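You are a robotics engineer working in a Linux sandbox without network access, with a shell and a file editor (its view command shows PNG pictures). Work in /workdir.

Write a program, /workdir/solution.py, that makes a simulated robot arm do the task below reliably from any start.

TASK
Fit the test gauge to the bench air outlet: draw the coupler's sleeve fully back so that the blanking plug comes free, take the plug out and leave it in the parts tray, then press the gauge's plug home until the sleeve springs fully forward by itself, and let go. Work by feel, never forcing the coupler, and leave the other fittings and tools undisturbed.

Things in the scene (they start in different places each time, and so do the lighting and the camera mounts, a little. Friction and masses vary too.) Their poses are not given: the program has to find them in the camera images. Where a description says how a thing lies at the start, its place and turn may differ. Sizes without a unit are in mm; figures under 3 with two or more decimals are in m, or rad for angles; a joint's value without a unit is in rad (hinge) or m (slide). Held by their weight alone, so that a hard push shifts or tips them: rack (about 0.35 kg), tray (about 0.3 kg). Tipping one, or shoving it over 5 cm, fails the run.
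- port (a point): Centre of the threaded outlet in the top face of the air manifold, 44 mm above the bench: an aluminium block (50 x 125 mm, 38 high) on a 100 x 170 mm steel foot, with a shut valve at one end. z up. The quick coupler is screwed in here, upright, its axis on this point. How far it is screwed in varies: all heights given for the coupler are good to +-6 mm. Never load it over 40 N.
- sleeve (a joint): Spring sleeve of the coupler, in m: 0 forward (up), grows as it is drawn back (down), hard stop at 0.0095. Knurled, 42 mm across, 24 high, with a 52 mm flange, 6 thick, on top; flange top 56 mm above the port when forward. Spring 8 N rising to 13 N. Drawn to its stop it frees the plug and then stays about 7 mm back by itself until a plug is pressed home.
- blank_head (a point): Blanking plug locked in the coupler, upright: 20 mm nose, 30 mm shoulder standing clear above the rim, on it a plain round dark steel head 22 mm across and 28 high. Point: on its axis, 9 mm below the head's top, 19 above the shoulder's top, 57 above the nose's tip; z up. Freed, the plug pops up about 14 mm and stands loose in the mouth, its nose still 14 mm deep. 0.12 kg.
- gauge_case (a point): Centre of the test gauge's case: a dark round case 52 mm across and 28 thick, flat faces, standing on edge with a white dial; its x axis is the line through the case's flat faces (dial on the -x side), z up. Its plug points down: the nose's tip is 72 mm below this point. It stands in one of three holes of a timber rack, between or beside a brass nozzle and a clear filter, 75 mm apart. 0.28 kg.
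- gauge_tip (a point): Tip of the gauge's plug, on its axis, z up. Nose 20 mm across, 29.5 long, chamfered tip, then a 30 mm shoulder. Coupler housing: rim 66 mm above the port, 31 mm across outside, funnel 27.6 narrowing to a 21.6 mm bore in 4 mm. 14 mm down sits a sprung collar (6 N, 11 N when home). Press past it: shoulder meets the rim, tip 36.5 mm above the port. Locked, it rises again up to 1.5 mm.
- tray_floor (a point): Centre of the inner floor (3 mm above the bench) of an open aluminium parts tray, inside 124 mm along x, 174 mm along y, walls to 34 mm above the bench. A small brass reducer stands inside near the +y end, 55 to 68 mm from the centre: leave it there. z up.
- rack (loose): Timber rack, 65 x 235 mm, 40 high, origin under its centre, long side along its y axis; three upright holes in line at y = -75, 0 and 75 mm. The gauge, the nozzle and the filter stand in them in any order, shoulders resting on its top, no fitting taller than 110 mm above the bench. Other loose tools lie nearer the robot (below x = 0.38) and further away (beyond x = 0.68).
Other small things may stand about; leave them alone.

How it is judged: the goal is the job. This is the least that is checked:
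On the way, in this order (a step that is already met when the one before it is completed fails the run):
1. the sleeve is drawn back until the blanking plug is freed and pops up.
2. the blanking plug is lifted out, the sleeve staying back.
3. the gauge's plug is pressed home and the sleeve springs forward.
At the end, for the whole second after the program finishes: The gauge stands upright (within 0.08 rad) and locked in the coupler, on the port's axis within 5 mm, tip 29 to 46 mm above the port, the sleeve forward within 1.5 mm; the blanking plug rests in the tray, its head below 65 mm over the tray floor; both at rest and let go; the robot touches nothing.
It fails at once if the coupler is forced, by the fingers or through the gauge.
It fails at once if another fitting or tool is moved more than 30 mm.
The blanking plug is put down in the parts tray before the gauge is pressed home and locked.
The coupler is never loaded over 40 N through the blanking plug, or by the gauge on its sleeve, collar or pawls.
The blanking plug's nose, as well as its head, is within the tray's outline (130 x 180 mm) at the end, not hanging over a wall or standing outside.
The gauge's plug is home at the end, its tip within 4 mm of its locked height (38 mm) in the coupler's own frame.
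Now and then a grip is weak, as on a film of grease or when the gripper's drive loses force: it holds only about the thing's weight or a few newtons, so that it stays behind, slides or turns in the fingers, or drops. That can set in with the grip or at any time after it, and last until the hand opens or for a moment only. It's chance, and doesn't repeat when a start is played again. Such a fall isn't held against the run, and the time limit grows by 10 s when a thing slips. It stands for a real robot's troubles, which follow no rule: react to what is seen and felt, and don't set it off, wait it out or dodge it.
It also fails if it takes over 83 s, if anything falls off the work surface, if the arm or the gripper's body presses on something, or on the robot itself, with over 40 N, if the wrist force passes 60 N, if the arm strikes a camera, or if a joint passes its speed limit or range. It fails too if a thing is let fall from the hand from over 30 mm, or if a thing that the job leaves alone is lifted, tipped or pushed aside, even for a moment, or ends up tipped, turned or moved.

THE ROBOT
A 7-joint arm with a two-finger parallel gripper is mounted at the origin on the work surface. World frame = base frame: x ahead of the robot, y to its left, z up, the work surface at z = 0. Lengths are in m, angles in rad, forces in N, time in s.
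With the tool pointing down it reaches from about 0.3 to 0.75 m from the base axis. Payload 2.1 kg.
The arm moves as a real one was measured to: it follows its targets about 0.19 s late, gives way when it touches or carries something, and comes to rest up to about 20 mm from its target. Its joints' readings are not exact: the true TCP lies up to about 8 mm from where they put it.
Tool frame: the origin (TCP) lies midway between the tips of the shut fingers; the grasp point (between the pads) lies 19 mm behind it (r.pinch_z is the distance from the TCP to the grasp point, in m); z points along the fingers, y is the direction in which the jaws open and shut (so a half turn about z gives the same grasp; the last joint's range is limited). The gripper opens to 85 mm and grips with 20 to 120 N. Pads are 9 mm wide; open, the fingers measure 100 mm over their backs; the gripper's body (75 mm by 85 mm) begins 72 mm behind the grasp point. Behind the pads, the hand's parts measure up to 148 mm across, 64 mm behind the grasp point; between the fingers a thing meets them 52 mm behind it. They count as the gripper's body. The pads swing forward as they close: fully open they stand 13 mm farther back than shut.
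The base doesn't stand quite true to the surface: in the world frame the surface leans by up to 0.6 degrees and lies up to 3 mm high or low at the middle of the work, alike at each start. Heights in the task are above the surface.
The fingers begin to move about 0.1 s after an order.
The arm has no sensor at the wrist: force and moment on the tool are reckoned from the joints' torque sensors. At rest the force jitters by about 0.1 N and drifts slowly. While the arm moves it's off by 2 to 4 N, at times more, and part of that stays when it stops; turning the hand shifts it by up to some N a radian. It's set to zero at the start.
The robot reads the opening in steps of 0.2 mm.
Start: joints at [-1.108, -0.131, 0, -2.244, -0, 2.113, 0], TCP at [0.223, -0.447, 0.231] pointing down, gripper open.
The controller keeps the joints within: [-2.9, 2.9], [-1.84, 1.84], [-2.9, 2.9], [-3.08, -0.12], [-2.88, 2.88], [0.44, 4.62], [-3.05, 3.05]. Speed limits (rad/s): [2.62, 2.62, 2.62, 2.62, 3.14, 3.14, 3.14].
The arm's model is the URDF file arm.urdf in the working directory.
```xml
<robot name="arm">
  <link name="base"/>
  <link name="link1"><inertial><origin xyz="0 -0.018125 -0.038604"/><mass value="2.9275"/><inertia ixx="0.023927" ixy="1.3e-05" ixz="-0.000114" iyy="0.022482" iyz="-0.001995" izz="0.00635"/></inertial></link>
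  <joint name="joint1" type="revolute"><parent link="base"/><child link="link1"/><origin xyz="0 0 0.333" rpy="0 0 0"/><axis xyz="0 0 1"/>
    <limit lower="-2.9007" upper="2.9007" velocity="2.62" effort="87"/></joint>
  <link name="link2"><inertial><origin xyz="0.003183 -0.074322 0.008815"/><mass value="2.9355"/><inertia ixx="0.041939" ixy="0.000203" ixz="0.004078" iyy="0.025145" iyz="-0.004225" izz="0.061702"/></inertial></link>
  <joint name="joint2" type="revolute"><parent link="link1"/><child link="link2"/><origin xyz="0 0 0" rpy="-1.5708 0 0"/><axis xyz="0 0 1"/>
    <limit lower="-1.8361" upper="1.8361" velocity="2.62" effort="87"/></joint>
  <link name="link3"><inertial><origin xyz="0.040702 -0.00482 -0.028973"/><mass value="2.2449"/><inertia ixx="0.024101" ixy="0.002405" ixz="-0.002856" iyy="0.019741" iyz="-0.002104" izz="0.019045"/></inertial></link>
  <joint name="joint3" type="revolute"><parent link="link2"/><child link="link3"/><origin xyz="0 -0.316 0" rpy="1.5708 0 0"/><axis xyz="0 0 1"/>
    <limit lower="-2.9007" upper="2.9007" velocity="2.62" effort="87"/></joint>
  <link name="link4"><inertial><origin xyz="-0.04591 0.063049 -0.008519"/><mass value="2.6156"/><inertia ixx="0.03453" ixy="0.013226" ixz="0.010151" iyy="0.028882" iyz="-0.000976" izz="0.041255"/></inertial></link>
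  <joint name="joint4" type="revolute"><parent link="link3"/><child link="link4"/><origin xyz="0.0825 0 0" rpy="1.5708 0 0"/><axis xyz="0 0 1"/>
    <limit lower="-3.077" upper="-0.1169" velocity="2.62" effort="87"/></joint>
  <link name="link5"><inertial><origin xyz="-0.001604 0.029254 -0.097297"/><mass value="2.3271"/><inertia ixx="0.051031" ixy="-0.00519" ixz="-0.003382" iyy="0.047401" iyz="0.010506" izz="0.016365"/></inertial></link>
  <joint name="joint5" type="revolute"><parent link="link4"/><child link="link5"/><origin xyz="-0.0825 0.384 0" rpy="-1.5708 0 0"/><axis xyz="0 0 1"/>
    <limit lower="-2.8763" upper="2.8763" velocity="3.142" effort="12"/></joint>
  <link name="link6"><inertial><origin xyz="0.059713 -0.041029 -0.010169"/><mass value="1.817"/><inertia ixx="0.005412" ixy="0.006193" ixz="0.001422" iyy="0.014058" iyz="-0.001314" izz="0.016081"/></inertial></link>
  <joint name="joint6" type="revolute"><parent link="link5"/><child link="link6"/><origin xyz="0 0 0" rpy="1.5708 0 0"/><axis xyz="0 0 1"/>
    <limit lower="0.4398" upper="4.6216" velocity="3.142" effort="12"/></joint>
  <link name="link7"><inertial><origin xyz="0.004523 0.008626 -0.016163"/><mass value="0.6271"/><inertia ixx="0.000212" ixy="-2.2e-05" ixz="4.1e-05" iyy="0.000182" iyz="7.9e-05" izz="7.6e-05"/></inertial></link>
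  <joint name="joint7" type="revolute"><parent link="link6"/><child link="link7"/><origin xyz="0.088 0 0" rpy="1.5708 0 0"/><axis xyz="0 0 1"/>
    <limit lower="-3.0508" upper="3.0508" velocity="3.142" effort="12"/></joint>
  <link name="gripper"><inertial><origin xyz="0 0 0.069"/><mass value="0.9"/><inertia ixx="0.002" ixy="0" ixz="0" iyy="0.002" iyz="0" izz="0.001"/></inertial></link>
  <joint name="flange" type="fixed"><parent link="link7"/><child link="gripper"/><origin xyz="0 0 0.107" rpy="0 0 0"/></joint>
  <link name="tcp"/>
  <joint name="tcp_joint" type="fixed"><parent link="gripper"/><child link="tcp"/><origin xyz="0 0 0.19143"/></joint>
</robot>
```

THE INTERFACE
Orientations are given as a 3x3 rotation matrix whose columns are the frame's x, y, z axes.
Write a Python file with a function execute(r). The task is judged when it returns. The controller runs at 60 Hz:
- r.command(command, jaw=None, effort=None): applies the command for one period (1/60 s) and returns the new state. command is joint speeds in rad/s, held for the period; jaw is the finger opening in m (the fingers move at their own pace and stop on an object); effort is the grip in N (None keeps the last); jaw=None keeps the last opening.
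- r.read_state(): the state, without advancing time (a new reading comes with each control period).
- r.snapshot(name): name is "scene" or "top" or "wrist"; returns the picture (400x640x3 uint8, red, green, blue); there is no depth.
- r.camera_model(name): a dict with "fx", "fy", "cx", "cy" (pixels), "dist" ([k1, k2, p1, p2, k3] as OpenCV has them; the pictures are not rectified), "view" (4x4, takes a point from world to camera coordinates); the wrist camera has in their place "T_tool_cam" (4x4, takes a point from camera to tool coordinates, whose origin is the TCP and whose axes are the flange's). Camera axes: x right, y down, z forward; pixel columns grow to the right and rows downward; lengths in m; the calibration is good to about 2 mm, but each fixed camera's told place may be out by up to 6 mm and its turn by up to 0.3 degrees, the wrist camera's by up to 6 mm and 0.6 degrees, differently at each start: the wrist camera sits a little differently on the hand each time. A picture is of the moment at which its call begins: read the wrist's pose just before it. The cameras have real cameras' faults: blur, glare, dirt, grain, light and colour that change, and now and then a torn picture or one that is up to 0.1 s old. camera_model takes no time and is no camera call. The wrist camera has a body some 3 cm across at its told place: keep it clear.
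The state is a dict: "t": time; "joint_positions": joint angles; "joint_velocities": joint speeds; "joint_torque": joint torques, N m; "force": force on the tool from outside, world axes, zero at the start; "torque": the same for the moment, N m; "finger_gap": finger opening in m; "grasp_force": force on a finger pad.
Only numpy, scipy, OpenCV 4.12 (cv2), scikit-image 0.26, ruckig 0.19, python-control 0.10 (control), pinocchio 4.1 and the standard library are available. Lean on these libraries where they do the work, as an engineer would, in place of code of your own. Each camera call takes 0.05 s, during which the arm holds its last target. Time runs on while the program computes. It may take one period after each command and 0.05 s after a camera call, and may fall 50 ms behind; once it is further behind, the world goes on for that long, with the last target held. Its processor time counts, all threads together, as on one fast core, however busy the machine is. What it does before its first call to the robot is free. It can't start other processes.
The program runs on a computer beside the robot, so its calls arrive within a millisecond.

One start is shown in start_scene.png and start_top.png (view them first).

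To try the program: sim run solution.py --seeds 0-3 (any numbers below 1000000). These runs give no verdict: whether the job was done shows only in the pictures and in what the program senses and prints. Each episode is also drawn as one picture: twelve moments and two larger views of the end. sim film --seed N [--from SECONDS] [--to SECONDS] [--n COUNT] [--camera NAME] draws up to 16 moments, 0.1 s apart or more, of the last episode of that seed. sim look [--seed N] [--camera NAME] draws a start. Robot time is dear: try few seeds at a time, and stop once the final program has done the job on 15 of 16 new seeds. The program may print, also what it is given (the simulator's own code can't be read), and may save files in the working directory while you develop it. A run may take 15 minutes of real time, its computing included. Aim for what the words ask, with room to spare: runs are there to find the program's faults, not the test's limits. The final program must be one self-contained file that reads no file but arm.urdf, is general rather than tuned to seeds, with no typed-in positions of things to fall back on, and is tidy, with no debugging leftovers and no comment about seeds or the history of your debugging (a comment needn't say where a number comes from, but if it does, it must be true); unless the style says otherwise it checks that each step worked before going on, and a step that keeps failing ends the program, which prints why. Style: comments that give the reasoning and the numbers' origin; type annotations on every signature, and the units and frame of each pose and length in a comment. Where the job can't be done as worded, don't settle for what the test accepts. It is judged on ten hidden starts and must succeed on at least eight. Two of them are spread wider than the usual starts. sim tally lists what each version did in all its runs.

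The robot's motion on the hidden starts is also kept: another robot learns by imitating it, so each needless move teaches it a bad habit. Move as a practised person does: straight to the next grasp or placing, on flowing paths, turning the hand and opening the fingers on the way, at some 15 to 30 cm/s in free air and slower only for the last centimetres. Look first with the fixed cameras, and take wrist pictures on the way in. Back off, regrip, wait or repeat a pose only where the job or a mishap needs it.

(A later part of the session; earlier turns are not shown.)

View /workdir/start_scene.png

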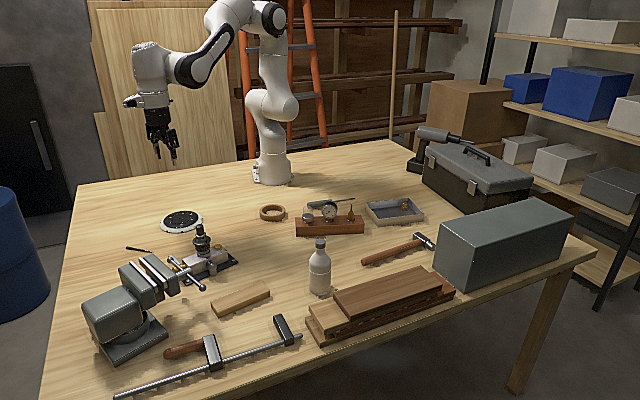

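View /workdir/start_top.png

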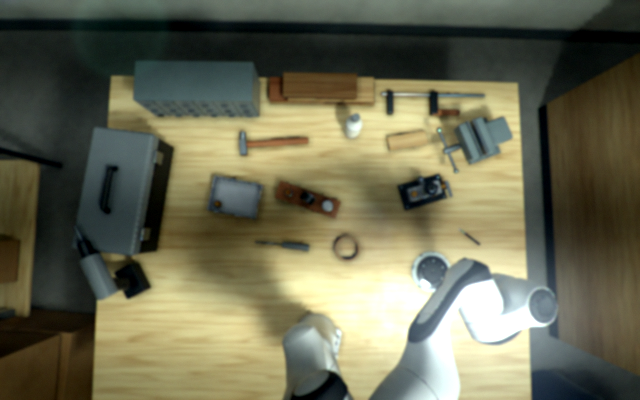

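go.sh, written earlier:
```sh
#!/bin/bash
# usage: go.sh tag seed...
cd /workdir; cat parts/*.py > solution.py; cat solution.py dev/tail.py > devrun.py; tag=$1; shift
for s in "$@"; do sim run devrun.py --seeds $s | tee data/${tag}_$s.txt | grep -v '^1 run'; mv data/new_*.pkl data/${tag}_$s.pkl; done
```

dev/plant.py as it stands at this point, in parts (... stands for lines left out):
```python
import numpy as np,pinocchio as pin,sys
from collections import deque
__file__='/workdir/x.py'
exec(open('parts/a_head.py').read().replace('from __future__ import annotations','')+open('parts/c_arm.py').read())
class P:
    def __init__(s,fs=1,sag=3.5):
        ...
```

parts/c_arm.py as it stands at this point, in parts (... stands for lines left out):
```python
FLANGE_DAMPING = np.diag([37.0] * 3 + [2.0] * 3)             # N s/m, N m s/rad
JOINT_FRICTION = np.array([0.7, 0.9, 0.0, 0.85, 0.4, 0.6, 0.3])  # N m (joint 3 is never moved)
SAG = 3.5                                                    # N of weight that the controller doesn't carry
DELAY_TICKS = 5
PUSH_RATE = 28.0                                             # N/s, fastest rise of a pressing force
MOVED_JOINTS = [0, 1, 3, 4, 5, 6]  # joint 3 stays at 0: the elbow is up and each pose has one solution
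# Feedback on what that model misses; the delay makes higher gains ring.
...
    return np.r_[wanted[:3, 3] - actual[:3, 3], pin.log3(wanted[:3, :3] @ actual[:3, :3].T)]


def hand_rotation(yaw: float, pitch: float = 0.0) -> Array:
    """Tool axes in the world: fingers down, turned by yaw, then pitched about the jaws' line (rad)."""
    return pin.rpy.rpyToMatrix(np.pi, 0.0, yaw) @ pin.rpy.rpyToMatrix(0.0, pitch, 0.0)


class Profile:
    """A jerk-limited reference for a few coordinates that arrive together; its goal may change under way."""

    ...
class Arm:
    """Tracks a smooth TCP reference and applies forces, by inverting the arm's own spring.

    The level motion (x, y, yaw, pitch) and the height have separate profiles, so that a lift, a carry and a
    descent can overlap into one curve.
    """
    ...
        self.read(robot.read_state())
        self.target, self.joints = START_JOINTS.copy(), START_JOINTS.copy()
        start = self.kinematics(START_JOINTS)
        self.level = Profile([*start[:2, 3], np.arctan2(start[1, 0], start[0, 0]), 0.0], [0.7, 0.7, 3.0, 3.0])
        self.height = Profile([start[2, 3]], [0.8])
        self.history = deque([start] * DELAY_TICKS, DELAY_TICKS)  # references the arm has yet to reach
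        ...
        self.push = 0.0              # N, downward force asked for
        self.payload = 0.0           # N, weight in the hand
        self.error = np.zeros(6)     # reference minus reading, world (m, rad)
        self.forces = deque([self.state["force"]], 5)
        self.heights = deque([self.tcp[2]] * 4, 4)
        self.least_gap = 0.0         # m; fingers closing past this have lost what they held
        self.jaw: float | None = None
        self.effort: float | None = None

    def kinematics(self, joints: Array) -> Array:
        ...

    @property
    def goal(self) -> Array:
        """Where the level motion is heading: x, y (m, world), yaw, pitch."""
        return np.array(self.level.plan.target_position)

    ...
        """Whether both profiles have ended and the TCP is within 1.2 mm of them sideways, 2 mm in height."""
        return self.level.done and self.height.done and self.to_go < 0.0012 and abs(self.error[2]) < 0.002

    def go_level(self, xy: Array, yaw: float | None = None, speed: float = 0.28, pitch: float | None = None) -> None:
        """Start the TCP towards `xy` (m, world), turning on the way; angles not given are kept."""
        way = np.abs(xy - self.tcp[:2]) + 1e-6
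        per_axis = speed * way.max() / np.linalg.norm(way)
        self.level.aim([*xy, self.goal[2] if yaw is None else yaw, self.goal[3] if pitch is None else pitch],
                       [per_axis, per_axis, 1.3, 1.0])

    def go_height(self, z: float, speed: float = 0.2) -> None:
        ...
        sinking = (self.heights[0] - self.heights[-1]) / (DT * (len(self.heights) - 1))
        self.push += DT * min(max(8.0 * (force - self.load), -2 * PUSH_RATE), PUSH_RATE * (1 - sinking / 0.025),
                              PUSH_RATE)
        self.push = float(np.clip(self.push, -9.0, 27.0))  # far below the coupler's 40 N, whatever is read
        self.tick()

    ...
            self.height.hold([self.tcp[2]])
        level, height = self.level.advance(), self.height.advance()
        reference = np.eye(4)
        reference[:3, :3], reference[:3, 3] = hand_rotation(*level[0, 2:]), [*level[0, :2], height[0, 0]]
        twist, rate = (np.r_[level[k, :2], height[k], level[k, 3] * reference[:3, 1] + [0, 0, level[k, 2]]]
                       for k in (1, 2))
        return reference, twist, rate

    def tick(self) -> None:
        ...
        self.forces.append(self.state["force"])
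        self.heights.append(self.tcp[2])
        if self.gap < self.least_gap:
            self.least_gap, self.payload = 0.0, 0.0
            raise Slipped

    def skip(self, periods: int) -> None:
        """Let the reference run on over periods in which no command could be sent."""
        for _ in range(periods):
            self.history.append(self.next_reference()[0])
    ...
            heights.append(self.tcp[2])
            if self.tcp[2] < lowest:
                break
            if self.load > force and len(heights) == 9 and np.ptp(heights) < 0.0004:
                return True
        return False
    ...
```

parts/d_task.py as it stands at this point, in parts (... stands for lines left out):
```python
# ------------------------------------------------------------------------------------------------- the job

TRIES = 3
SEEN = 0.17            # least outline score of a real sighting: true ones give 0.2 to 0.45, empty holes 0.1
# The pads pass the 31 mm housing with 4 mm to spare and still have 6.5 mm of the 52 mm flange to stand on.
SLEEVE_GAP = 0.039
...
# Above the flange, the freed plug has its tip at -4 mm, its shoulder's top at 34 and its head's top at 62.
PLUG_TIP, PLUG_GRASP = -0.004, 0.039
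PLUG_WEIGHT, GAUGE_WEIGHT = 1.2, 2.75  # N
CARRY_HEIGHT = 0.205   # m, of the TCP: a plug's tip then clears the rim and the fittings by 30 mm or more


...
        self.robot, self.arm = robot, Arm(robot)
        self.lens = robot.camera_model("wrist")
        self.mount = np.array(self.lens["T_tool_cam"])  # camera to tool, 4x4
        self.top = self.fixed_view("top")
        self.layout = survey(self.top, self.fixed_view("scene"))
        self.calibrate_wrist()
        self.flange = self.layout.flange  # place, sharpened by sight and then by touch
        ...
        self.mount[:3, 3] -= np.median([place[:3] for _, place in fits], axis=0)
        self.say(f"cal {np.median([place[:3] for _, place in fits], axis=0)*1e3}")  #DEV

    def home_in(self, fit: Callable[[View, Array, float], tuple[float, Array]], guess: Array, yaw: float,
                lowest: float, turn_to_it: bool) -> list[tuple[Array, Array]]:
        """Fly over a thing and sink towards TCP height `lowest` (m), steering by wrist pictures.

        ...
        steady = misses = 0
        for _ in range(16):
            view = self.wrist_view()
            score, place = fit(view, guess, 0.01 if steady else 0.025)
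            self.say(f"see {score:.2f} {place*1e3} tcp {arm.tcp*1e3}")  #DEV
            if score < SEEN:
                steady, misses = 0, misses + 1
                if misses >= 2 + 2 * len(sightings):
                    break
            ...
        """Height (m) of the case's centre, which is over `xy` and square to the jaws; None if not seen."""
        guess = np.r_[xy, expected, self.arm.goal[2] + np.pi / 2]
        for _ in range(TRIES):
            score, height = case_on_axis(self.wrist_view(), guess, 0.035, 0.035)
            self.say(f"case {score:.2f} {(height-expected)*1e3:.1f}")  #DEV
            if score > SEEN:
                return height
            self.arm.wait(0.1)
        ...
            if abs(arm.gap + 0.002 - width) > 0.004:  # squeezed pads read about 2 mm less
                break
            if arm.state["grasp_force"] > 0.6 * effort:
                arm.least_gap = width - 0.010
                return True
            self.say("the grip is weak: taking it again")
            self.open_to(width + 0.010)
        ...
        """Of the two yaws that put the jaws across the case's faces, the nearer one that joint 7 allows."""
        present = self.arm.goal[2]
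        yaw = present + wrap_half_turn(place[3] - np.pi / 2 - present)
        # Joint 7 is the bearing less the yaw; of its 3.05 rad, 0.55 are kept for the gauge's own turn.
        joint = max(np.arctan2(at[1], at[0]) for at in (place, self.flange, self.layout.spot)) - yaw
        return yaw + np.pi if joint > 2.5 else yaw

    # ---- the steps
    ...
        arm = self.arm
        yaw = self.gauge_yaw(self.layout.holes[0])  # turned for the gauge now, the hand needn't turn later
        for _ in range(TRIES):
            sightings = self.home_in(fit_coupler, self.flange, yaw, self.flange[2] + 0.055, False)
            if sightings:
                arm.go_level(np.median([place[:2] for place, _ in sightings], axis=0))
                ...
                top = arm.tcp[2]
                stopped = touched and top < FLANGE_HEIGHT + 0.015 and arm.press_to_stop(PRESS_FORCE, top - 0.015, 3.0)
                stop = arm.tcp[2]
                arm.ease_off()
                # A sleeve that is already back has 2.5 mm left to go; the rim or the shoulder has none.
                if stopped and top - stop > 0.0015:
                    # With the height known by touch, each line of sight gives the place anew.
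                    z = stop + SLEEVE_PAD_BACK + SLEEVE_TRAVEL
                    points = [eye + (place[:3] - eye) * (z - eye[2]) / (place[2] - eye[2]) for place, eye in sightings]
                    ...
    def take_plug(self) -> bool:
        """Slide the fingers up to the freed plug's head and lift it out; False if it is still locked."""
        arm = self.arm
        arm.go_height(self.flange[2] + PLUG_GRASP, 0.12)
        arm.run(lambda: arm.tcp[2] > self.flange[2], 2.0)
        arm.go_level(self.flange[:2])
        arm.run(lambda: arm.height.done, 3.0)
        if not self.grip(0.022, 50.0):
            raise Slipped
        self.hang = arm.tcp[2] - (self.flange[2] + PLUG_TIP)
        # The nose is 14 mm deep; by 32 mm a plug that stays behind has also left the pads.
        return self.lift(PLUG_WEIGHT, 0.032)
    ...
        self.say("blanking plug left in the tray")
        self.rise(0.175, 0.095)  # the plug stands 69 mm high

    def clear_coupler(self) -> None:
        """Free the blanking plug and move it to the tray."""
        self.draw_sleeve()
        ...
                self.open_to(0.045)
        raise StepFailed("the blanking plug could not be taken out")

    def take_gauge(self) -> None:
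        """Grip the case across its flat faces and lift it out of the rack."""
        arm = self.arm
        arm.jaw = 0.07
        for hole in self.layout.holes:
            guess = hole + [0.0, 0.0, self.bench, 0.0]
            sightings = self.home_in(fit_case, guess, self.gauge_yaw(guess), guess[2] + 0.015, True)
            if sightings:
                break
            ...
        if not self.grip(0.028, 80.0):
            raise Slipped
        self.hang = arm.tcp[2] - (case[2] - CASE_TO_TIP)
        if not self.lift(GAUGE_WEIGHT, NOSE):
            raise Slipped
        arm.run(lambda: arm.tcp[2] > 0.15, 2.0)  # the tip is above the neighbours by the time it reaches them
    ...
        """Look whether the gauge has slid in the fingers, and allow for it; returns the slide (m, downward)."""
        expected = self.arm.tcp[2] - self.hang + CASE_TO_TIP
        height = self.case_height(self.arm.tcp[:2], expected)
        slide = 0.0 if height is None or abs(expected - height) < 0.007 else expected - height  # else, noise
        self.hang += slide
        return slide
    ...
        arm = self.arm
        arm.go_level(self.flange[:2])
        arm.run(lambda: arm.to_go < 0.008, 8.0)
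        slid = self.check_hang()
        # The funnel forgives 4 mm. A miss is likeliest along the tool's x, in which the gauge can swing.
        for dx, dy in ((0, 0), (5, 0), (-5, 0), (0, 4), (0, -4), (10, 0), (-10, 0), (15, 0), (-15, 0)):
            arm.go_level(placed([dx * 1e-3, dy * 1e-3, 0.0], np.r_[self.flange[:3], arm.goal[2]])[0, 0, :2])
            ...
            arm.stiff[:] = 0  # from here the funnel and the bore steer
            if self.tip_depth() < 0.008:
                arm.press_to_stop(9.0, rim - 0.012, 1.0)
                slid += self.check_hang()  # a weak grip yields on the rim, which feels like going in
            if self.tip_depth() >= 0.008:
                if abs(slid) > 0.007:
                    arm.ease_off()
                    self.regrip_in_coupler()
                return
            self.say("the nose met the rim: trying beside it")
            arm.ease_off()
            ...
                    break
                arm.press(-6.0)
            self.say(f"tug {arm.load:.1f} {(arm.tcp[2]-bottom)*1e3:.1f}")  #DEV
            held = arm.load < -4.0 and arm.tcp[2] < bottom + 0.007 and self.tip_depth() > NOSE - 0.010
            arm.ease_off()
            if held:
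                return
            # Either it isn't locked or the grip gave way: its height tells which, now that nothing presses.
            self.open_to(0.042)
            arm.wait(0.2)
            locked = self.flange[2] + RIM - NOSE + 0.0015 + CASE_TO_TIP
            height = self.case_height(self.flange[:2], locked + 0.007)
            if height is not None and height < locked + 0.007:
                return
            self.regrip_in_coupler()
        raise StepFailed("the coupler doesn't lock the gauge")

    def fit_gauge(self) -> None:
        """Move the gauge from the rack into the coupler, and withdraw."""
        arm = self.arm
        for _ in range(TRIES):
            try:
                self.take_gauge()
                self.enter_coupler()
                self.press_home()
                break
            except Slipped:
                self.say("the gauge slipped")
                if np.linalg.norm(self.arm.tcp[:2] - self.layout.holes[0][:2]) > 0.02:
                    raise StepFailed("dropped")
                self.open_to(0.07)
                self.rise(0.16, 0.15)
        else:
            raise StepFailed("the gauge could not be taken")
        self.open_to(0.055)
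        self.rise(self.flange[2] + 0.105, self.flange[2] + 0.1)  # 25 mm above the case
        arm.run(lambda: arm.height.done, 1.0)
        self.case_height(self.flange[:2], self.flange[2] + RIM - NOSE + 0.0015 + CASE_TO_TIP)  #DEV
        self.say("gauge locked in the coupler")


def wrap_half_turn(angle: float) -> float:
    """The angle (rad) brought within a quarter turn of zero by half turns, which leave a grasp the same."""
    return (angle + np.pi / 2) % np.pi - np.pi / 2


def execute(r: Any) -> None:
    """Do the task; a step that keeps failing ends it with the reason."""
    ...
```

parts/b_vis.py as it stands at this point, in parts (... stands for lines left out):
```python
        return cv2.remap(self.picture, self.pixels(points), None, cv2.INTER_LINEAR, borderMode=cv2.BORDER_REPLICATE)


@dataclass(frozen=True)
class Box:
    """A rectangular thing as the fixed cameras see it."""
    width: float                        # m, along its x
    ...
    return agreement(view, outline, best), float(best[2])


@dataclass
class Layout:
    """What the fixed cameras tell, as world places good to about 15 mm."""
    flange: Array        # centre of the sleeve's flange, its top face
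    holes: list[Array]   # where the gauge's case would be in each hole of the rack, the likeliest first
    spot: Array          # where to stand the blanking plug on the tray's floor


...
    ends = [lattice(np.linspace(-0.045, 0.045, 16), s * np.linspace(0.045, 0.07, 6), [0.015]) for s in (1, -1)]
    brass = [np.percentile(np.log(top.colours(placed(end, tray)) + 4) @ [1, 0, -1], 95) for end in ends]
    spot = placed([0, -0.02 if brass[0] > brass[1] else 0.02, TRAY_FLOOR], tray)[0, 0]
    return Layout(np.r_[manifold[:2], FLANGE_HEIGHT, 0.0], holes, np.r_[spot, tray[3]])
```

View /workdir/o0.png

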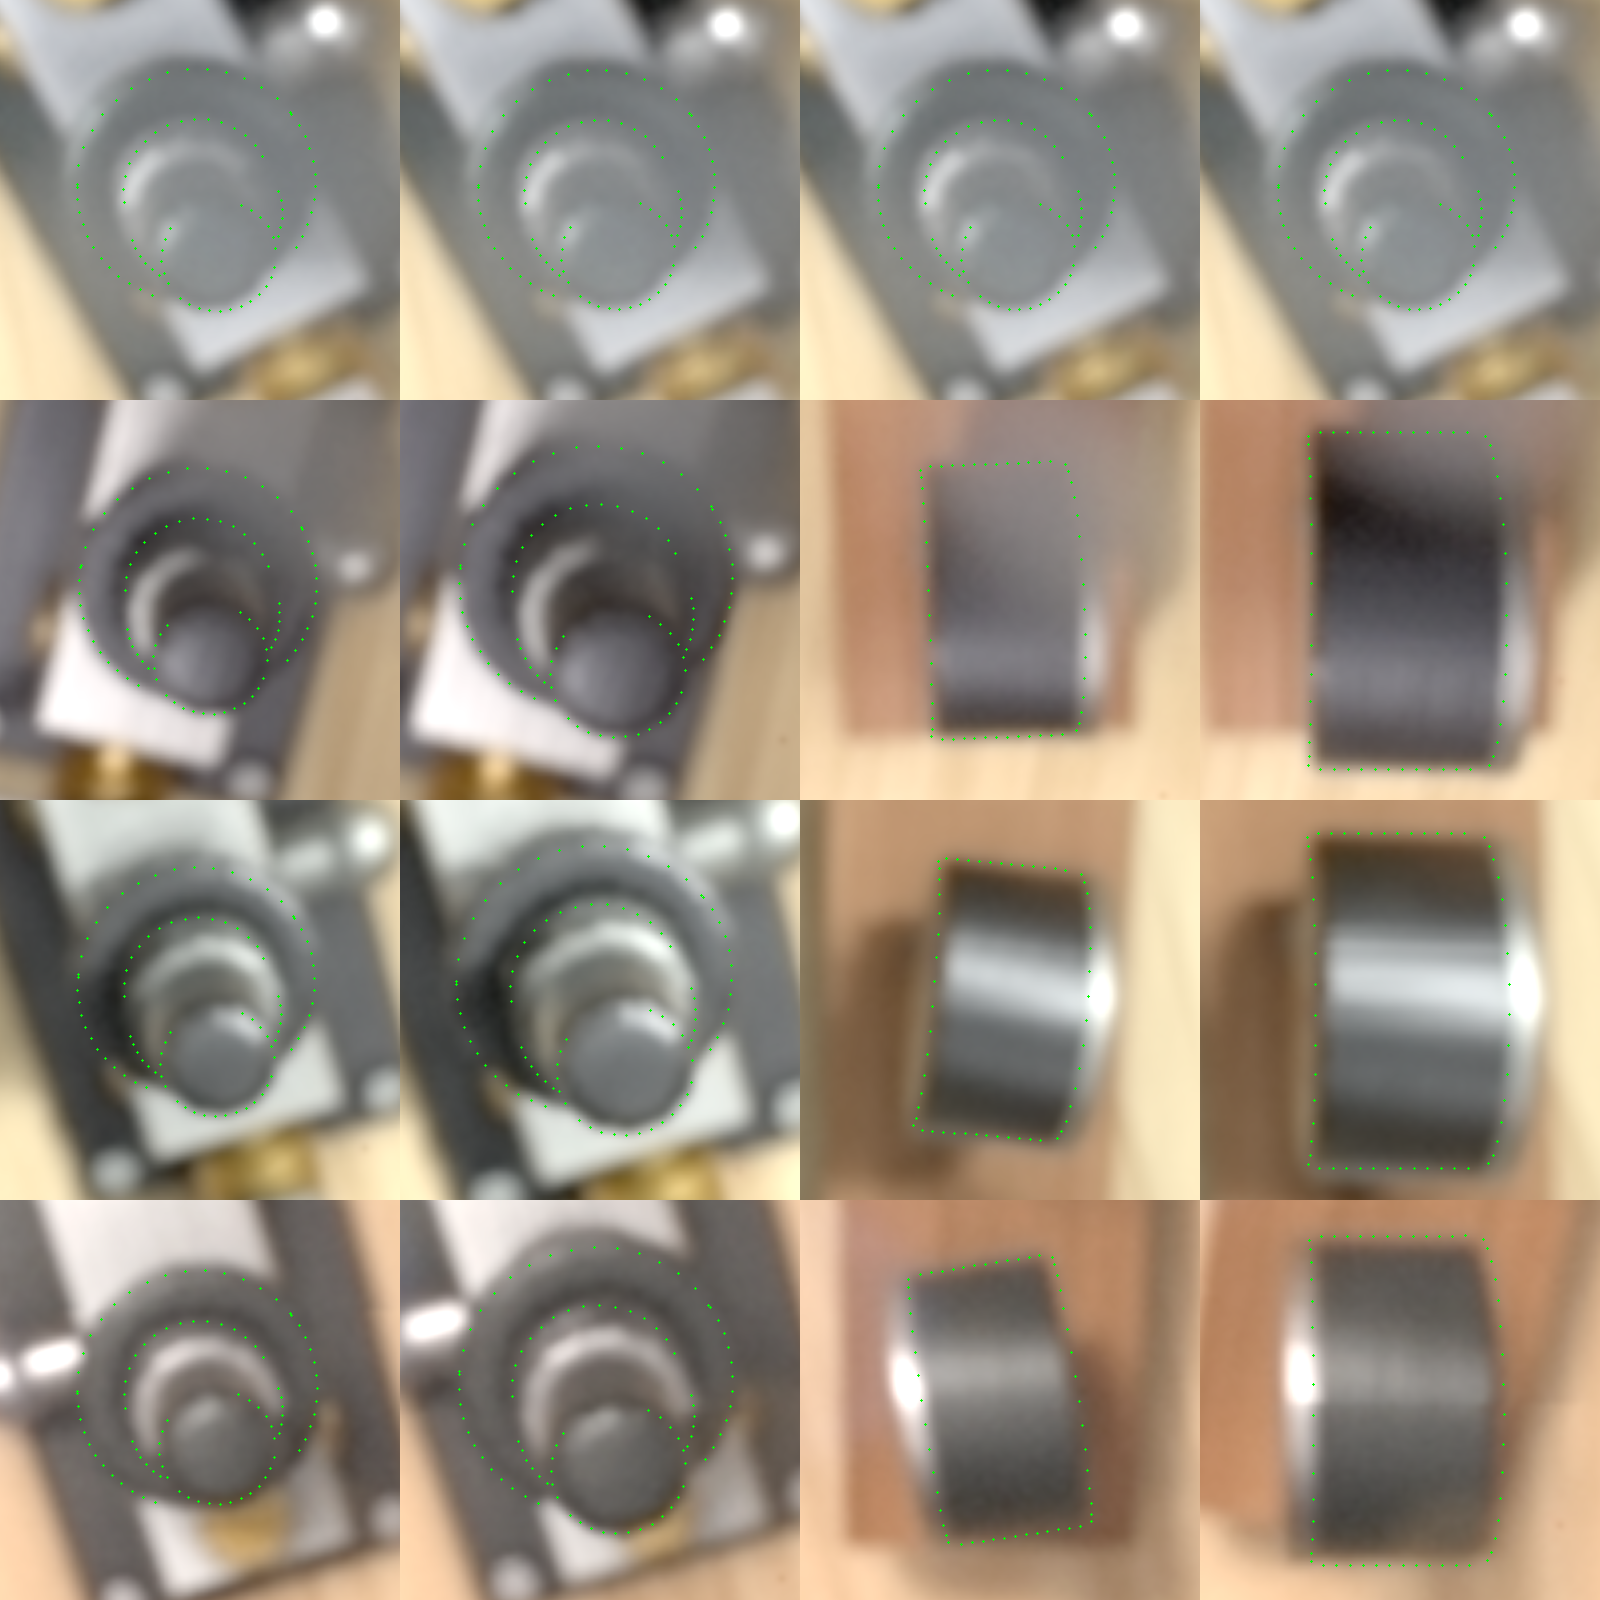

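```bash
cd /workdir; python - <<'E'
s=open('parts/b_vis.py').read()
s+='''

def find_change(before: Sequence[View], after: Sequence[View], known: Array) -> Array | None:
    """World (x, y) in m of a small thing that has appeared on the bench, apart from the `known` points' changes."""
    x, y = np.meshgrid(np.arange(0.28, 0.76, CELL), SEARCH_Y, indexing="ij")
    ground = np.dstack([x, y, np.full_like(x, 0.012)])  # half the thickness of a fitting on its side
    total = np.zeros(x.shape, np.float32)
    for old, new in zip(before, after):
        change = np.log((new.colours(ground) + 12) / (old.colours(ground) + 12))
        change -= cv2.blur(change, (41, 41))  # the light and the exposure drift, but broadly
        change = np.linalg.norm(cv2.GaussianBlur(change, (0, 0), 1.5), axis=2)
        pixels = new.pixels(ground)
        for pixel in new.pixels(known):
            change[np.linalg.norm(pixels - pixel, axis=2) < 11] = 0
        total += cv2.GaussianBlur(change, (0, 0), 2.0)
    print("change",total.max(),np.percentile(total,[50,99])*1e3)  #DEV
    if total.max() < 0.15:
        return None
    peak = np.unravel_index(total.argmax(), total.shape)
    blob = (total > 0.5 * total.max()) & (np.hypot(x - x[peak], y - y[peak]) < 0.06)
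    return np.array([x[blob].mean(), y[blob].mean()])
'''
open('parts/b_vis.py','w').write(s)
s=open('parts/c_arm.py').read()
s=s.replace('''        self.level.aim([*xy, self.goal[2] if yaw is None else yaw, self.goal[3] if pitch is None else pitch],
                       [per_axis, per_axis, 1.3, 1.0])''','''        bearing = np.arctan2(xy[1], xy[0])  # joint 7 is the bearing less the yaw, and ends at 3.05 rad
        yaw = np.clip(self.goal[2] if yaw is None else yaw, bearing - 2.92, bearing + 2.92)
        self.level.aim([*xy, yaw, self.goal[3] if pitch is None else pitch], [per_axis, per_axis, 1.3, 1.0])''')
s=s.replace('''            raise Slipped
''','''            raise Slipped
        if self.least_gap and self.state["grasp_force"] < 0.6 * self.effort:
            self.effort = 120.0  # the grip is fading: squeeze with all that the gripper has
''')
open('parts/c_arm.py','w').write(s)
s=open('parts/d_task.py').read()
s=s.replace('''        self.top = self.fixed_view("top")
        self.layout = survey(self.top, self.fixed_view("scene"))''','''        self.lookout = self.arm.goal  # where the hand started: from there it hides nothing from the fixed cameras
        self.first_views = [self.fixed_view("top"), self.fixed_view("scene")]
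        self.layout = survey(*self.first_views)''')
s=s.replace('''        joint = max(np.arctan2(at[1], at[0]) for at in (place, self.flange, self.layout.spot)) - yaw
        return yaw + np.pi if joint > 2.5 else yaw''','''        joint = np.arctan2(place[1], place[0]) - yaw
        return yaw + np.pi * np.sign(joint) if abs(joint) > 2.55 else yaw''').replace("0.55 are kept","0.5 are kept")
s=s.replace("SEEN = 0.17            # least outline score of a real sighting: true ones give 0.2 to 0.45, empty holes 0.1",
'''# Least agreement of a sighting. In wrist pictures the coupler gave 0.36 and more, the pads 0.69 and the case
# 0.71; the rack's other fittings gave the case's outline about 0.45.
SEEN, SEEN_CLEARLY = 0.28, 0.58''')
s=s.replace("guess: Array, yaw: float,\n                lowest: float,","least: float, guess: Array,\n                yaw: float, lowest: float,").replace("if score < SEEN:\n                steady","if score < least:\n                steady")
s=s.replace("fit_coupler, self.flange","fit_coupler, SEEN, self.flange").replace("fit_case, guess, self","fit_case, SEEN_CLEARLY, guess, self")
s=s.replace("if score > SEEN:","if score > 0.4:")
open('parts/d_task.py','w').write(s)
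E
cat > dev/exp3_tail.py <<'E'

def _ex(r):
    j=Job(r);arm=j.arm
    def drop(known):
        arm.least_gap=0;arm.payload=0;arm.jaw=.06;arm.wait(.3);print('dropped at',arm.tcp*1e3)
        arm.go_height(.231);arm.go_level(j.lookout[:2],j.lookout[2]);arm.jaw=.085;arm.run(lambda:arm.arrived,6)
        V=[j.fixed_view('top'),j.fixed_view('scene')];p=find_change(j.first_views,V,known);j.first_views=V;print(p*1e3)
        arm.go_level(p,-1.57);arm.run(lambda:arm.to_go<.03,6);arm.go_height(.16);arm.run(lambda:arm.arrived,3);j.wrist_view()
    j.draw_sleeve();j.take_plug();arm.go_level(j.layout.spot[:2]);arm.run(lambda:np.linalg.norm(arm.tcp[:2]-j.flange[:2])>.07,3)
    drop(np.array([j.flange[:3]+[0,0,z] for z in(.01,.04)]))
    j.take_gauge();h=j.layout.holes[0];arm.go_level(j.flange[:2]);arm.run(lambda:np.linalg.norm(arm.tcp[:2]-h[:2])>.08,3)
    drop(np.array([h[:3]+[0,0,z] for z in(-.03,0,.02)]))
E
EXTRA=dev/exp3_tail.py ./go.sh e3 104 106| grep -v " see "; python - <<'E'
import pickle,cv2,numpy as np
R=[]
for s in (104,106):
    P=pickle.load(open(f'data/e3_{s}.pkl','rb'))['pics'];I=[i for i in range(10,len(P)) if P[i][0]=='wrist' and P[i-1][0]=='scene']
    R.append(np.hstack([cv2.resize(P[i][3][50:300,215:465],(500,500),interpolation=cv2.INTER_CUBIC) for i in I]+[cv2.resize(P[I[-1]-4][3][80:290,180:480],(714,500))]))
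cv2.imwrite('o0.png',np.vstack(R)[...,::-1])
E
```

View /workdir/o0.png

```text
seed 104: ran (28.47 s, 0.23 s of it while the program computed)
  peaks (forces smoothed over 0.04 s; joint_speed as a share of its limit): {'wrist_N': 20.2, 'joint_speed': 0.28}
  printed:
      0.0 s  cal [ 4.1  0.3 -1.5]
      5.5 s  sleeve drawn back 9.9 mm to its stop
      5.5 s  flange [ 482.7 -350.9  100.     0. ]
      6.7 s  grip 19.2 50.4 tcp [ 483.4 -351.7  138. ] togo 1.1
    dropped at [ 531.8 -200.4  204.9]
    change 2.8493462 [ 24.6 506.3]
    [ 561.5 -109.6]
     18.2 s  grip 26.3 80.5 tcp [548.5 296.3  63.6] togo 0.7
    dropped at [531.7 128.2 205. ]
    change 3.0015182 [ 20.1 947. ]
    [524.3  70.3]
seed 104 drawn, picture: /workdir/pics/film_46_104.png
seed 106: ran (31.02 s, 0.35 s of it while the program computed)
  peaks (forces smoothed over 0.04 s; joint_speed as a share of its limit): {'wrist_N': 19.5, 'joint_speed': 0.35}
  printed:
      0.0 s  cal [ 0.9 -1.8 -1.5]
      7.4 s  sleeve drawn back 9.9 mm to its stop
      7.4 s  flange [631.1 262.4  98.5   0. ]
      8.5 s  grip 19.2 50.5 tcp [631.8 263.3 136.7] togo 1.2
    dropped at [579.2 113.1 205. ]
    change 3.443501 [ 70.8 495.5]
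    [538.4  13. ]
     19.9 s  grip 26.3 80.3 tcp [ 572.  -198.7   63.8] togo 1.0
    dropped at [592.7 -30.3 205. ]
    change 4.4902487 [  47.1 1913.3]
    [569.9  83.9]
seed 106 drawn, picture: /workdir/pics/film_47_106.png
```

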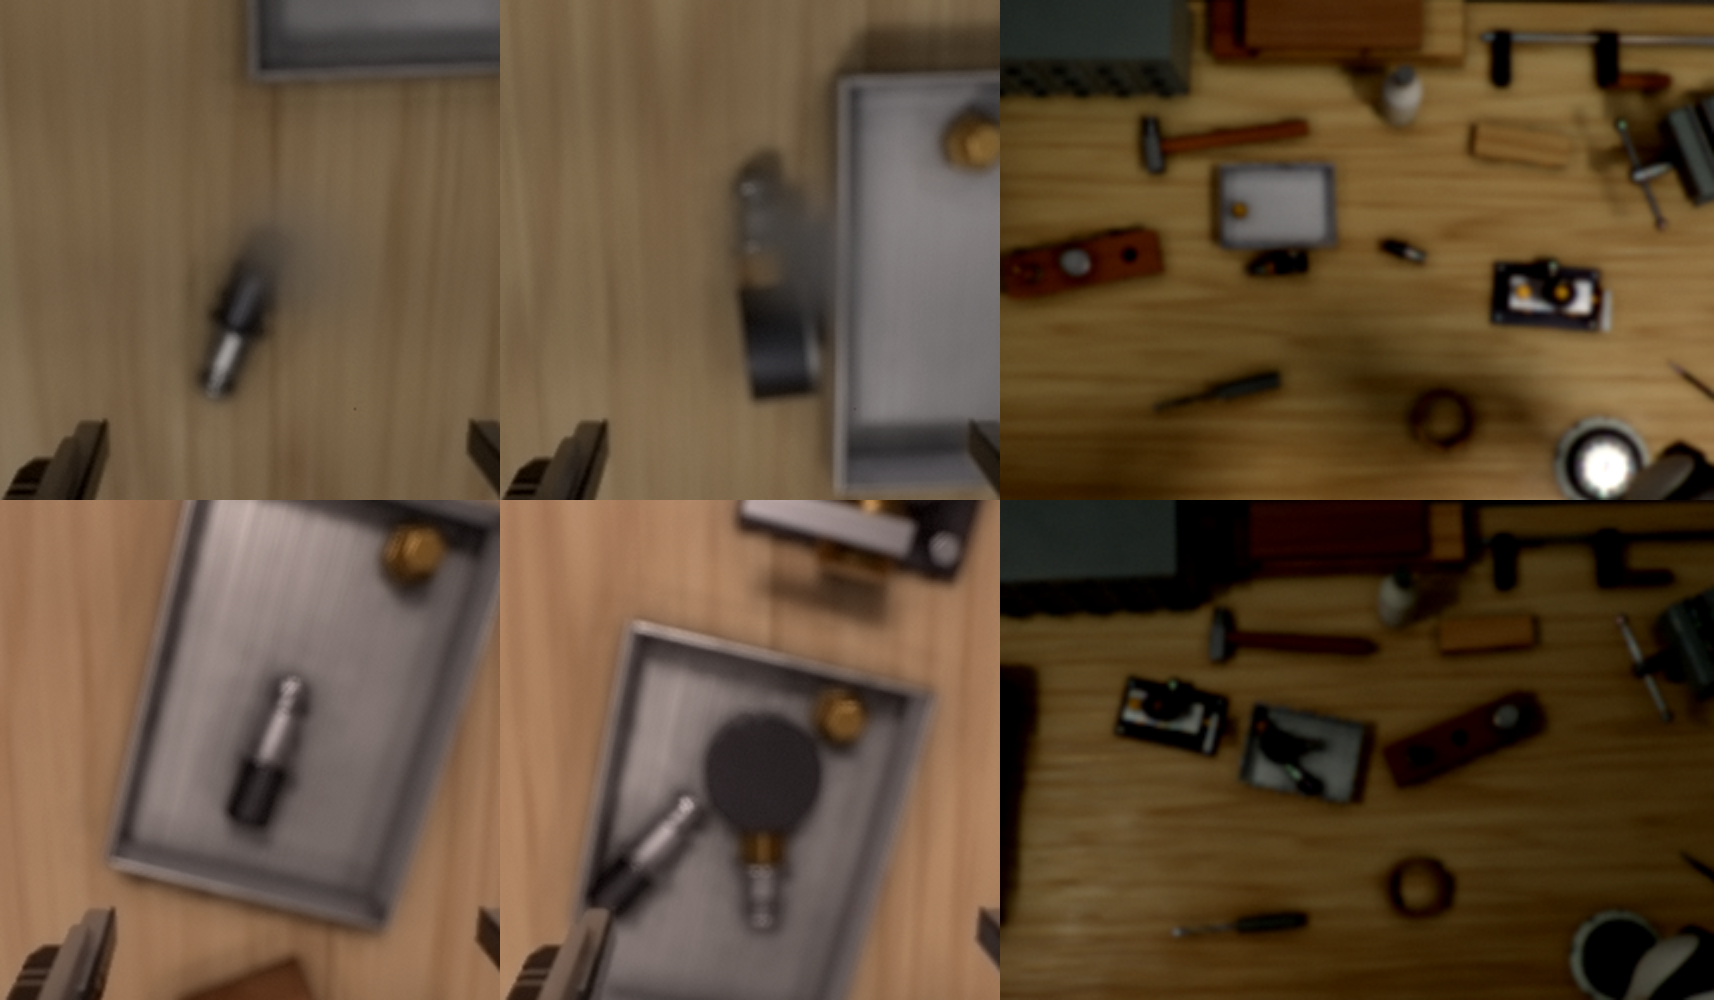

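```bash
cd /workdir; python - <<'E'
def rep(s,a,b):
    assert a in s,a
    return s.replace(a,b)
s=open('parts/b_vis.py').read()
s=rep(s,'''@dataclass
class Layout''','''def fit_lying_plug(view: View, guess: Array, spread: float) -> tuple[float, Array]:
    """(score, place) of a plug on its side: a point on its axis 20 mm from the head's end, the head at +y."""
    sides = [edge for s in (-1, 1) for edge in (
        line([s * 0.010, -0.006, 0], [s * 0.010, 0.018, 0], [s, 0, 0], 12),     # head
        line([s * 0.014, -0.015, 0], [s * 0.014, -0.010, 0], [s, 0, 0], 4),     # shoulder
        line([s * 0.009, -0.042, 0], [s * 0.009, -0.020, 0], [s, 0, 0], 8))]    # nose
    outline = np.vstack([*sides, line([-0.008, 0.020, 0], [0.008, 0.020, 0], [0, 1, 0], 8),
                         line([-0.008, -0.018, 0], [0.008, -0.018, 0], [0, -1, 0], 8)])  # dark meets bright nose
    return fit_outline(view, outline, guess, spread, np.pi if spread > 0.015 else 0.15)


@dataclass
class Layout''')
s=rep(s,"    spot: Array   ","    tray: Array          # the tray's centre\n    spot: Array   ")
s=rep(s,"holes, np.r_[spot, tray[3]])","holes, tray, np.r_[spot, tray[3]])")
s=rep(s,"    if total.max() < 0.15:","    if total.max() < 0.6:  # a fallen fitting gives about 3, the bare bench under 0.1")
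s=rep(s,'''    print("change",total.max(),np.percentile(total,[50,99])*1e3)  #DEV\n''','')
open('parts/b_vis.py','w').write(s)

s=open('parts/c_arm.py').read()
a=s.index("def hand_rotation");b=s.index("class Profile")
s=s[:a]+s[b:]
s=rep(s,"(x, y, yaw, pitch)","(x, y, yaw)")
s=rep(s,"start[0, 0]), 0.0], [0.7, 0.7, 3.0, 3.0])","start[0, 0])], [0.7, 0.7, 3.0])")
s=rep(s,"x, y (m, world), yaw, pitch.","x, y (m, world) and yaw.")
s=rep(s,", speed: float = 0.28, pitch: float | None = None)",")")
s=rep(s,"angles not given are kept","without a yaw, it keeps its own")
s=rep(s,"per_axis = speed * way","per_axis = TRAVEL_SPEED * way")
s=rep(s,"[*xy, yaw, self.goal[3] if pitch is None else pitch], [per_axis, per_axis, 1.3, 1.0])","[*xy, yaw], [per_axis, per_axis, 1.3])")
s=rep(s,"DELAY_TICKS = 5\n","DELAY_TICKS = 5                                              # periods from a command to its reading\nTRAVEL_SPEED = 0.28                                          # m/s\nMOST_PUSH = 30.0                                             # N; safe for the coupler whatever force is read\n")
s=rep(s,"np.clip(self.push, -9.0, 27.0))  # far below the coupler's 40 N, whatever is read","np.clip(self.push, -9.0, MOST_PUSH))")
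s=rep(s,"if self.load > force and len","if (self.load > force or self.push == MOST_PUSH) and len")
s=rep(s,'''        reference[:3, :3], reference[:3, 3] = hand_rotation(*level[0, 2:]), [*level[0, :2], height[0, 0]]
        twist, rate = (np.r_[level[k, :2], height[k], level[k, 3] * reference[:3, 1] + [0, 0, level[k, 2]]]
                       for k in (1, 2))
''','''        reference[:3, :3] = pin.rpy.rpyToMatrix(np.pi, 0.0, level[0, 2])  # fingers down
        reference[:3, 3] = [*level[0, :2], height[0, 0]]
        twist, rate = (np.r_[level[k, :2], height[k], 0.0, 0.0, level[k, 2]] for k in (1, 2))
''')
s=rep(s,'''            self.least_gap, self.payload = 0.0, 0.0
            raise Slipped
        if self.least_gap and self.state["grasp_force"] < 0.6 * self.effort:
            self.effort = 120.0  # the grip is fading: squeeze with all that the gripper has
''','''            self.least_gap, self.payload, self.push, self.pressing = 0.0, 0.0, 0.0, False
            self.height.hold([self.tcp[2]])
            raise Slipped
        if self.least_gap and self.state["grasp_force"] < 0.6 * self.effort:
            self.faded, self.effort = True, 120.0  # squeeze with all that the gripper has
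''')
s=rep(s,"        self.jaw: float |","        self.faded = False           # whether the present grip has lost force\n        self.jaw: float |")
s=rep(s,"        self.forces = deque","        self.forces = deque")
s=rep(s,'''        self.jaw: float | None = None
        self.effort: float | None = None''','''        self.jaw = 0.085             # m, opening asked for
        self.effort = 50.0           # N, grip asked for''')
open('parts/c_arm.py','w').write(s)

s=open('parts/d_task.py').read()
s=rep(s,"0.01 if steady else 0.025","0.01 if steady else 0.03")
s=rep(s,"guess, 0.035, 0.035)","guess, 0.045, 0.03)")
s=rep(s,"                arm.least_gap = width - 0.010\n","                arm.least_gap, arm.faded = width - 0.010, False\n")
a=s.index("    def lift(");b=s.index("    def rise(")
s=s[:a]+'''    def lift(self, weight: float, clear: float, has_slid: Callable[[], bool] = bool) -> bool:
        """Draw the held thing straight up by `clear` m and go on rising; False if it is stuck.

        If the grip gives way meanwhile, the thing is set back while it is still over its seat.
        """
        arm = self.arm
        start, arm.tare, arm.payload = arm.tcp[2], float(arm.force[2]) - weight, weight
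        arm.go_height(CARRY_HEIGHT, 0.09)
        arm.run(lambda: arm.tcp[2] > start + clear or arm.load < -9.0 or arm.faded, 3.0)
        arm.stiff[:] = 1
        weak = arm.faded or (arm.tcp[2] > start + clear and has_slid())
        if weak or arm.tcp[2] <= start + clear:
            arm.least_gap = 0.0
            arm.height.hold([arm.tcp[2]])
            arm.wait(0.2)
            arm.descend(start, start + 0.002, 0.05)
            self.open_to(0.048)
            if weak:
                raise Slipped
            return False
        arm.go_height(CARRY_HEIGHT)
        return True

'''+s[b:]
s=rep(s,'''        arm.go_height(self.flange[2] + PLUG_GRASP, 0.12)
''','''        grasp = self.flange[2] + PLUG_GRASP
        if arm.tcp[2] > grasp + 0.005:  # after a slip the hand comes from above, and the plug may stand askew
            arm.go_level(self.flange[:2])
            arm.run(lambda: arm.to_go < 0.003, 2.0)
            if arm.descend(grasp, grasp + 0.002, 0.06):
                raise Slipped
        arm.go_height(grasp, 0.12)
''')
a=s.index("    def clear_coupler(");b=s.index("    def take_gauge(")
s=s[:a]+'''    def fetch_fallen_plug(self) -> None:
        """Find where the plug fell, by what has changed in the fixed views, and bring it to the tray."""
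        arm, tray = self.arm, self.layout.tray
        arm.jaw = 0.06
        self.rise(0.23, 0.17)
        arm.go_level(self.lookout[:2], self.lookout[2])
        arm.run(lambda: arm.level.done, 8.0)
        emptied = self.flange[:3] + np.outer([0.01, 0.04], [0, 0, 1])  # where the plug stood is a change too
        xy = find_change(self.first_views, [self.fixed_view("top"), self.fixed_view("scene")], emptied)
        if xy is None:
            raise StepFailed("the blanking plug fell and can't be seen")
        in_tray = pin.rpy.rpyToMatrix(0.0, 0.0, -tray[3])[:2, :2] @ (xy - tray[:2])
        if np.all(np.abs(in_tray) < [TRAY.width / 2, TRAY.length / 2]):
            self.say("the blanking plug fell into the tray")
            return
        sightings = self.home_in(fit_lying_plug, SEEN, np.r_[xy, 0.014, 0.0], -np.pi / 2, 0.13, True)
        if not sightings:
            raise Slipped
        arm.go_level(sightings[-1][0][:2])
        arm.jaw = 0.04
        arm.descend(0.005, -0.008, 0.12)  # the fingertips find what the plug lies on
        self.hang = 0.003
        arm.go_height(arm.tcp[2] + self.hang, 0.05)
        if not self.grip(0.022, 50.0) or not self.lift(PLUG_WEIGHT, 0.02):
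            raise Slipped
        arm.run(lambda: arm.tcp[2] > 0.12, 2.0)
        self.put_plug_in_tray()

    def clear_coupler(self) -> None:
        """Free the blanking plug and move it to the tray."""
        arm = self.arm
        self.draw_sleeve()
        fallen = False
        for _ in range(TRIES + 1):
            try:
                if fallen:
                    return self.fetch_fallen_plug()
                if self.take_plug():
                    return self.put_plug_in_tray()
                self.say("the blanking plug is still locked")
                arm.jaw = 0.085
                self.rise(0.22, 0.2)
                self.draw_sleeve()
            except Slipped:
                # Over the coupler it has likely stayed in the mouth, unless the fingers just found that empty.
                fallen = fallen or self.missed or np.linalg.norm(arm.tcp[:2] - self.flange[:2]) > 0.01
                self.say("the blanking plug " + ("is lost" if fallen else "slipped"))
                if not fallen:
                    arm.go_level(self.flange[:2])
                self.open_to(0.045)
        raise StepFailed("the blanking plug could not be brought to the tray")

'''+s[b:]
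s=rep(s,'''        if not self.grip(0.022, 50.0):
            raise Slipped
        self.hang''','''        self.missed = not self.grip(0.022, 50.0)
        if self.missed:
            raise Slipped
        self.hang''')
s=rep(s,'''            if arm.descend(grasp, grasp + 0.002, 0.06):
                raise Slipped''','''            arm.descend(grasp, grasp + 0.002, 0.06)
            grasp = max(grasp, arm.tcp[2])''')
s=rep(s,"\n    def say(","        self.missed = False               # whether the last grip at the coupler's mouth found no plug\n\n    def say(")
s=rep(s,'''        else:
            raise Slipped
        case =''','''        else:
            raise StepFailed("no gauge stands in the rack")
        case =''')
s=rep(s,"if not self.lift(GAUGE_WEIGHT, NOSE):","if not self.lift(GAUGE_WEIGHT, NOSE, lambda: self.check_hang() > 0):")
s=rep(s,"abs(expected - height) < 0.007 else expected - height  # else, noise","abs(expected - height) < SLIDE_SEEN else expected - height")
s=rep(s,"CARRY_HEIGHT = ","SLIDE_SEEN = 0.009     # m; the case's height in a picture is off by up to 6 mm when it hasn't moved\nCARRY_HEIGHT = ")
s=rep(s,"if abs(slid) > 0.007:","if slid or arm.faded:")
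s=rep(s,"        slid = self.check_hang()\n","        slid = bool(self.check_hang())\n")
s=rep(s,"slid += self.check_hang()","slid |= bool(self.check_hang())")
s=rep(s,''' and self.tip_depth() > NOSE - 0.010
            arm.ease_off()
            if held:
                return''','''
            arm.ease_off()
            if held and self.tip_depth() > NOSE - 0.010:
                return''')
s=rep(s,'''            if height is not None and height < locked + 0.007:''','''            if held if height is None else height < locked + SLIDE_SEEN:''')
a=s.index("    def fit_gauge(");b=s.index("        self.open_to(0.055)")
s=s[:a]+'''    def fit_gauge(self) -> None:
        """Move the gauge from the rack into the coupler, and withdraw."""
        arm = self.arm
        in_coupler = False
        for _ in range(TRIES + 1):
            try:
                if in_coupler:
                    self.regrip_in_coupler()
                else:
                    self.take_gauge()
                    self.enter_coupler()
                self.press_home()
                break
            except Slipped:
                self.say("the gauge slipped")
                # It is only taken up again where it still stands upright: in its hole or in the coupler.
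                seats = [self.layout.holes[0][:2], self.flange[:2]]
                seat = min(seats, key=lambda xy: np.linalg.norm(xy - arm.tcp[:2]))
                if np.linalg.norm(seat - arm.tcp[:2]) > 0.03:
                    raise StepFailed("the gauge fell on the way, and can't be stood up again") from None
                in_coupler = seat is seats[1]
                arm.go_level(seat)
                self.open_to(0.06)
                self.rise(max(arm.tcp[2], 0.15), 0.14)
                if in_coupler and self.case_height(seat, self.flange[2] + RIM - 0.014 + CASE_TO_TIP) is None:
                    raise StepFailed("the gauge fell beside the coupler, and can't be stood up again") from None
        else:
            raise StepFailed("the gauge keeps slipping")
'''+s[b:]
open('parts/d_task.py','w').write(s)
E
cat > dev/inj_tail.py <<'E'

_key=None
_cmd=_Px.command
def _command(s,c,jaw=None,effort=None):
    a=_A[0];j=_J[0] if _J else None;t=a.state['t']
    if not hasattr(s,'todo'): s.todo=list(_INJ);s.until=-1
    if s.todo and j is not None and hasattr(j,'flange') and a.least_gap and eval(s.todo[0][0]):
        _,s.j,d=s.todo.pop(0);s.until=t+d;print('INJECT',_,round(t,1))
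    if t<s.until:
        a.effort_=effort; st=_cmd(s,c,s.j,effort); return dict(st,grasp_force=80.)
    return _cmd(s,c,jaw,effort)
_Px.command=_command
_J=[];_ji=Job.__init__
def _jinit(s,r): _J.append(s);_ji(s,r)
Job.__init__=_jinit
_d=lambda a,p: np.linalg.norm(a.tcp[:2]-p[:2])
E
mk(){ (cat dev/inj_tail.py; echo "_INJ=$1") > dev/inj_now.py; }
# plug stays behind, then falls on the way; gauge stays behind in the rack
mk '[("a.gap<.023 and a.tcp[2]>j.flange[2]+.043",.026,.45),("a.gap<.023 and _d(a,j.flange)>.05",.04,.35),("a.gap>.024 and a.tcp[2]>.07",.031,.42)]'
EXTRA=dev/inj_now.py ./go.sh i 104
# gauge let slide as it is pressed
mk '[("a.gap>.024 and a.pressing and a.push>8",.030,.5)]'
EXTRA=dev/inj_now.py ./go.sh i 100
```

```text
seed 104: ran (13.14 s, 0.23 s of it while the program computed)
  peaks (forces smoothed over 0.04 s; joint_speed as a share of its limit): {'wrist_N': 20.21, 'joint_speed': 0.28}
  printed:
      0.0 s  cal [ 4.1  0.3 -1.5]
      2.0 s  see 0.49 [ 482.3 -351.6  100.     0. ] tcp [ 475.8 -347.4  227.5]
      2.2 s  see 0.36 [ 482.6 -351.4  100.     0. ] tcp [ 485.5 -343.9  215.2]
      2.4 s  see 0.39 [ 482.6 -350.9  100.     0. ] tcp [ 484.3 -348.9  202.1]
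      2.6 s  see 0.41 [ 482.9 -351.   100.     0. ] tcp [ 483.2 -350.1  189.4]
      2.8 s  see 0.43 [ 482.7 -350.7  100.     0. ] tcp [ 483.3 -350.3  176.7]
      5.5 s  sleeve drawn back 9.9 mm to its stop
      5.5 s  flange [ 482.7 -350.9  100.     0. ]
      6.7 s  grip 19.2 50.4 tcp [ 483.4 -351.7  138. ] togo 1.1
      7.4 s  the blanking plug slipped
      8.4 s  grip 19.2 50.3 tcp [ 483.6 -351.8  139.2] togo 1.3
    INJECT a.gap<.023 and a.tcp[2]>j.flange[2]+.043 8.7
      9.3 s  the blanking plug is lost
    Stopped: the blanking plug fell and can't be seen
seed 104 drawn, picture: /workdir/pics/film_48_104.png
seed 100: ran (27.23 s, 0.18 s of it while the program computed)
  peaks (forces smoothed over 0.04 s; joint_speed as a share of its limit): {'wrist_N': 19.91, 'joint_speed': 0.33}
  printed:
      0.0 s  cal [ 5.1 -0.7 -0.8]
      4.0 s  see 0.42 [565.9 342.  100.    0. ] tcp [551.8 327.1 228. ]
      4.1 s  see 0.45 [563.3 336.6 100.    0. ] tcp [556.6 337.4 215.1]
      4.3 s  see 0.44 [563.  336.6 100.    0. ] tcp [560.  337.5 201.5]
      4.5 s  see 0.44 [562.5 336.6 100.    0. ] tcp [562.5 337.6 189.7]
      4.7 s  see 0.45 [562.  336.6 100.    0. ] tcp [562.6 337.6 177.2]
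      7.2 s  sleeve drawn back 10.0 mm to its stop
      7.2 s  flange [562.4 338.1 105.    0. ]
      9.2 s  grip 19.2 50.2 tcp [562.2 338.3 143.1] togo 0.2
     13.0 s  felt 5.6 grasp 124.4
     13.1 s  blanking plug left in the tray
     15.1 s  see 0.82 [ 489.4 -338.5   88.1   75.5] tcp [ 494.8 -336.1  172.5]
     15.4 s  see 0.85 [ 489.4 -338.7   88.1   75.5] tcp [ 491.1 -344.6  156.9]
     15.6 s  see 0.83 [ 489.2 -337.4   88.1   88. ] tcp [ 491.1 -343.8  148.2]
     15.8 s  see 0.85 [ 489.3 -337.4   88.1   75.5] tcp [ 489.8 -341.1  135.1]
     15.9 s  see 0.84 [ 489.1 -336.9   88.1   80.5] tcp [ 489.1 -338.3  120.4]
     16.9 s  grip 26.1 79.6 tcp [ 489.9 -338.    69.6] togo 0.9
     17.5 s  case 0.63 -3.0
     20.7 s  case 0.45 -1.0
     21.8 s  contact depth 1.2 togo 0.6 [-2.4  3.4  1.9]
    INJECT a.gap>.024 and a.pressing and a.push>8 22.4
     22.5 s  case 0.37 -1.0
     22.7 s  case 0.41 0.0
     23.6 s  home depth 38.7 [-1.2 -1.8] [-0.7  1.9  9.3]
     24.3 s  tug 1.1 7.2
     24.7 s  case 0.28 7.0
     24.9 s  case 0.79 0.0
     25.9 s  case 0.70 11.0
     25.9 s  gauge locked in the coupler
seed 100 drawn, picture: /workdir/pics/film_49_100.png
```

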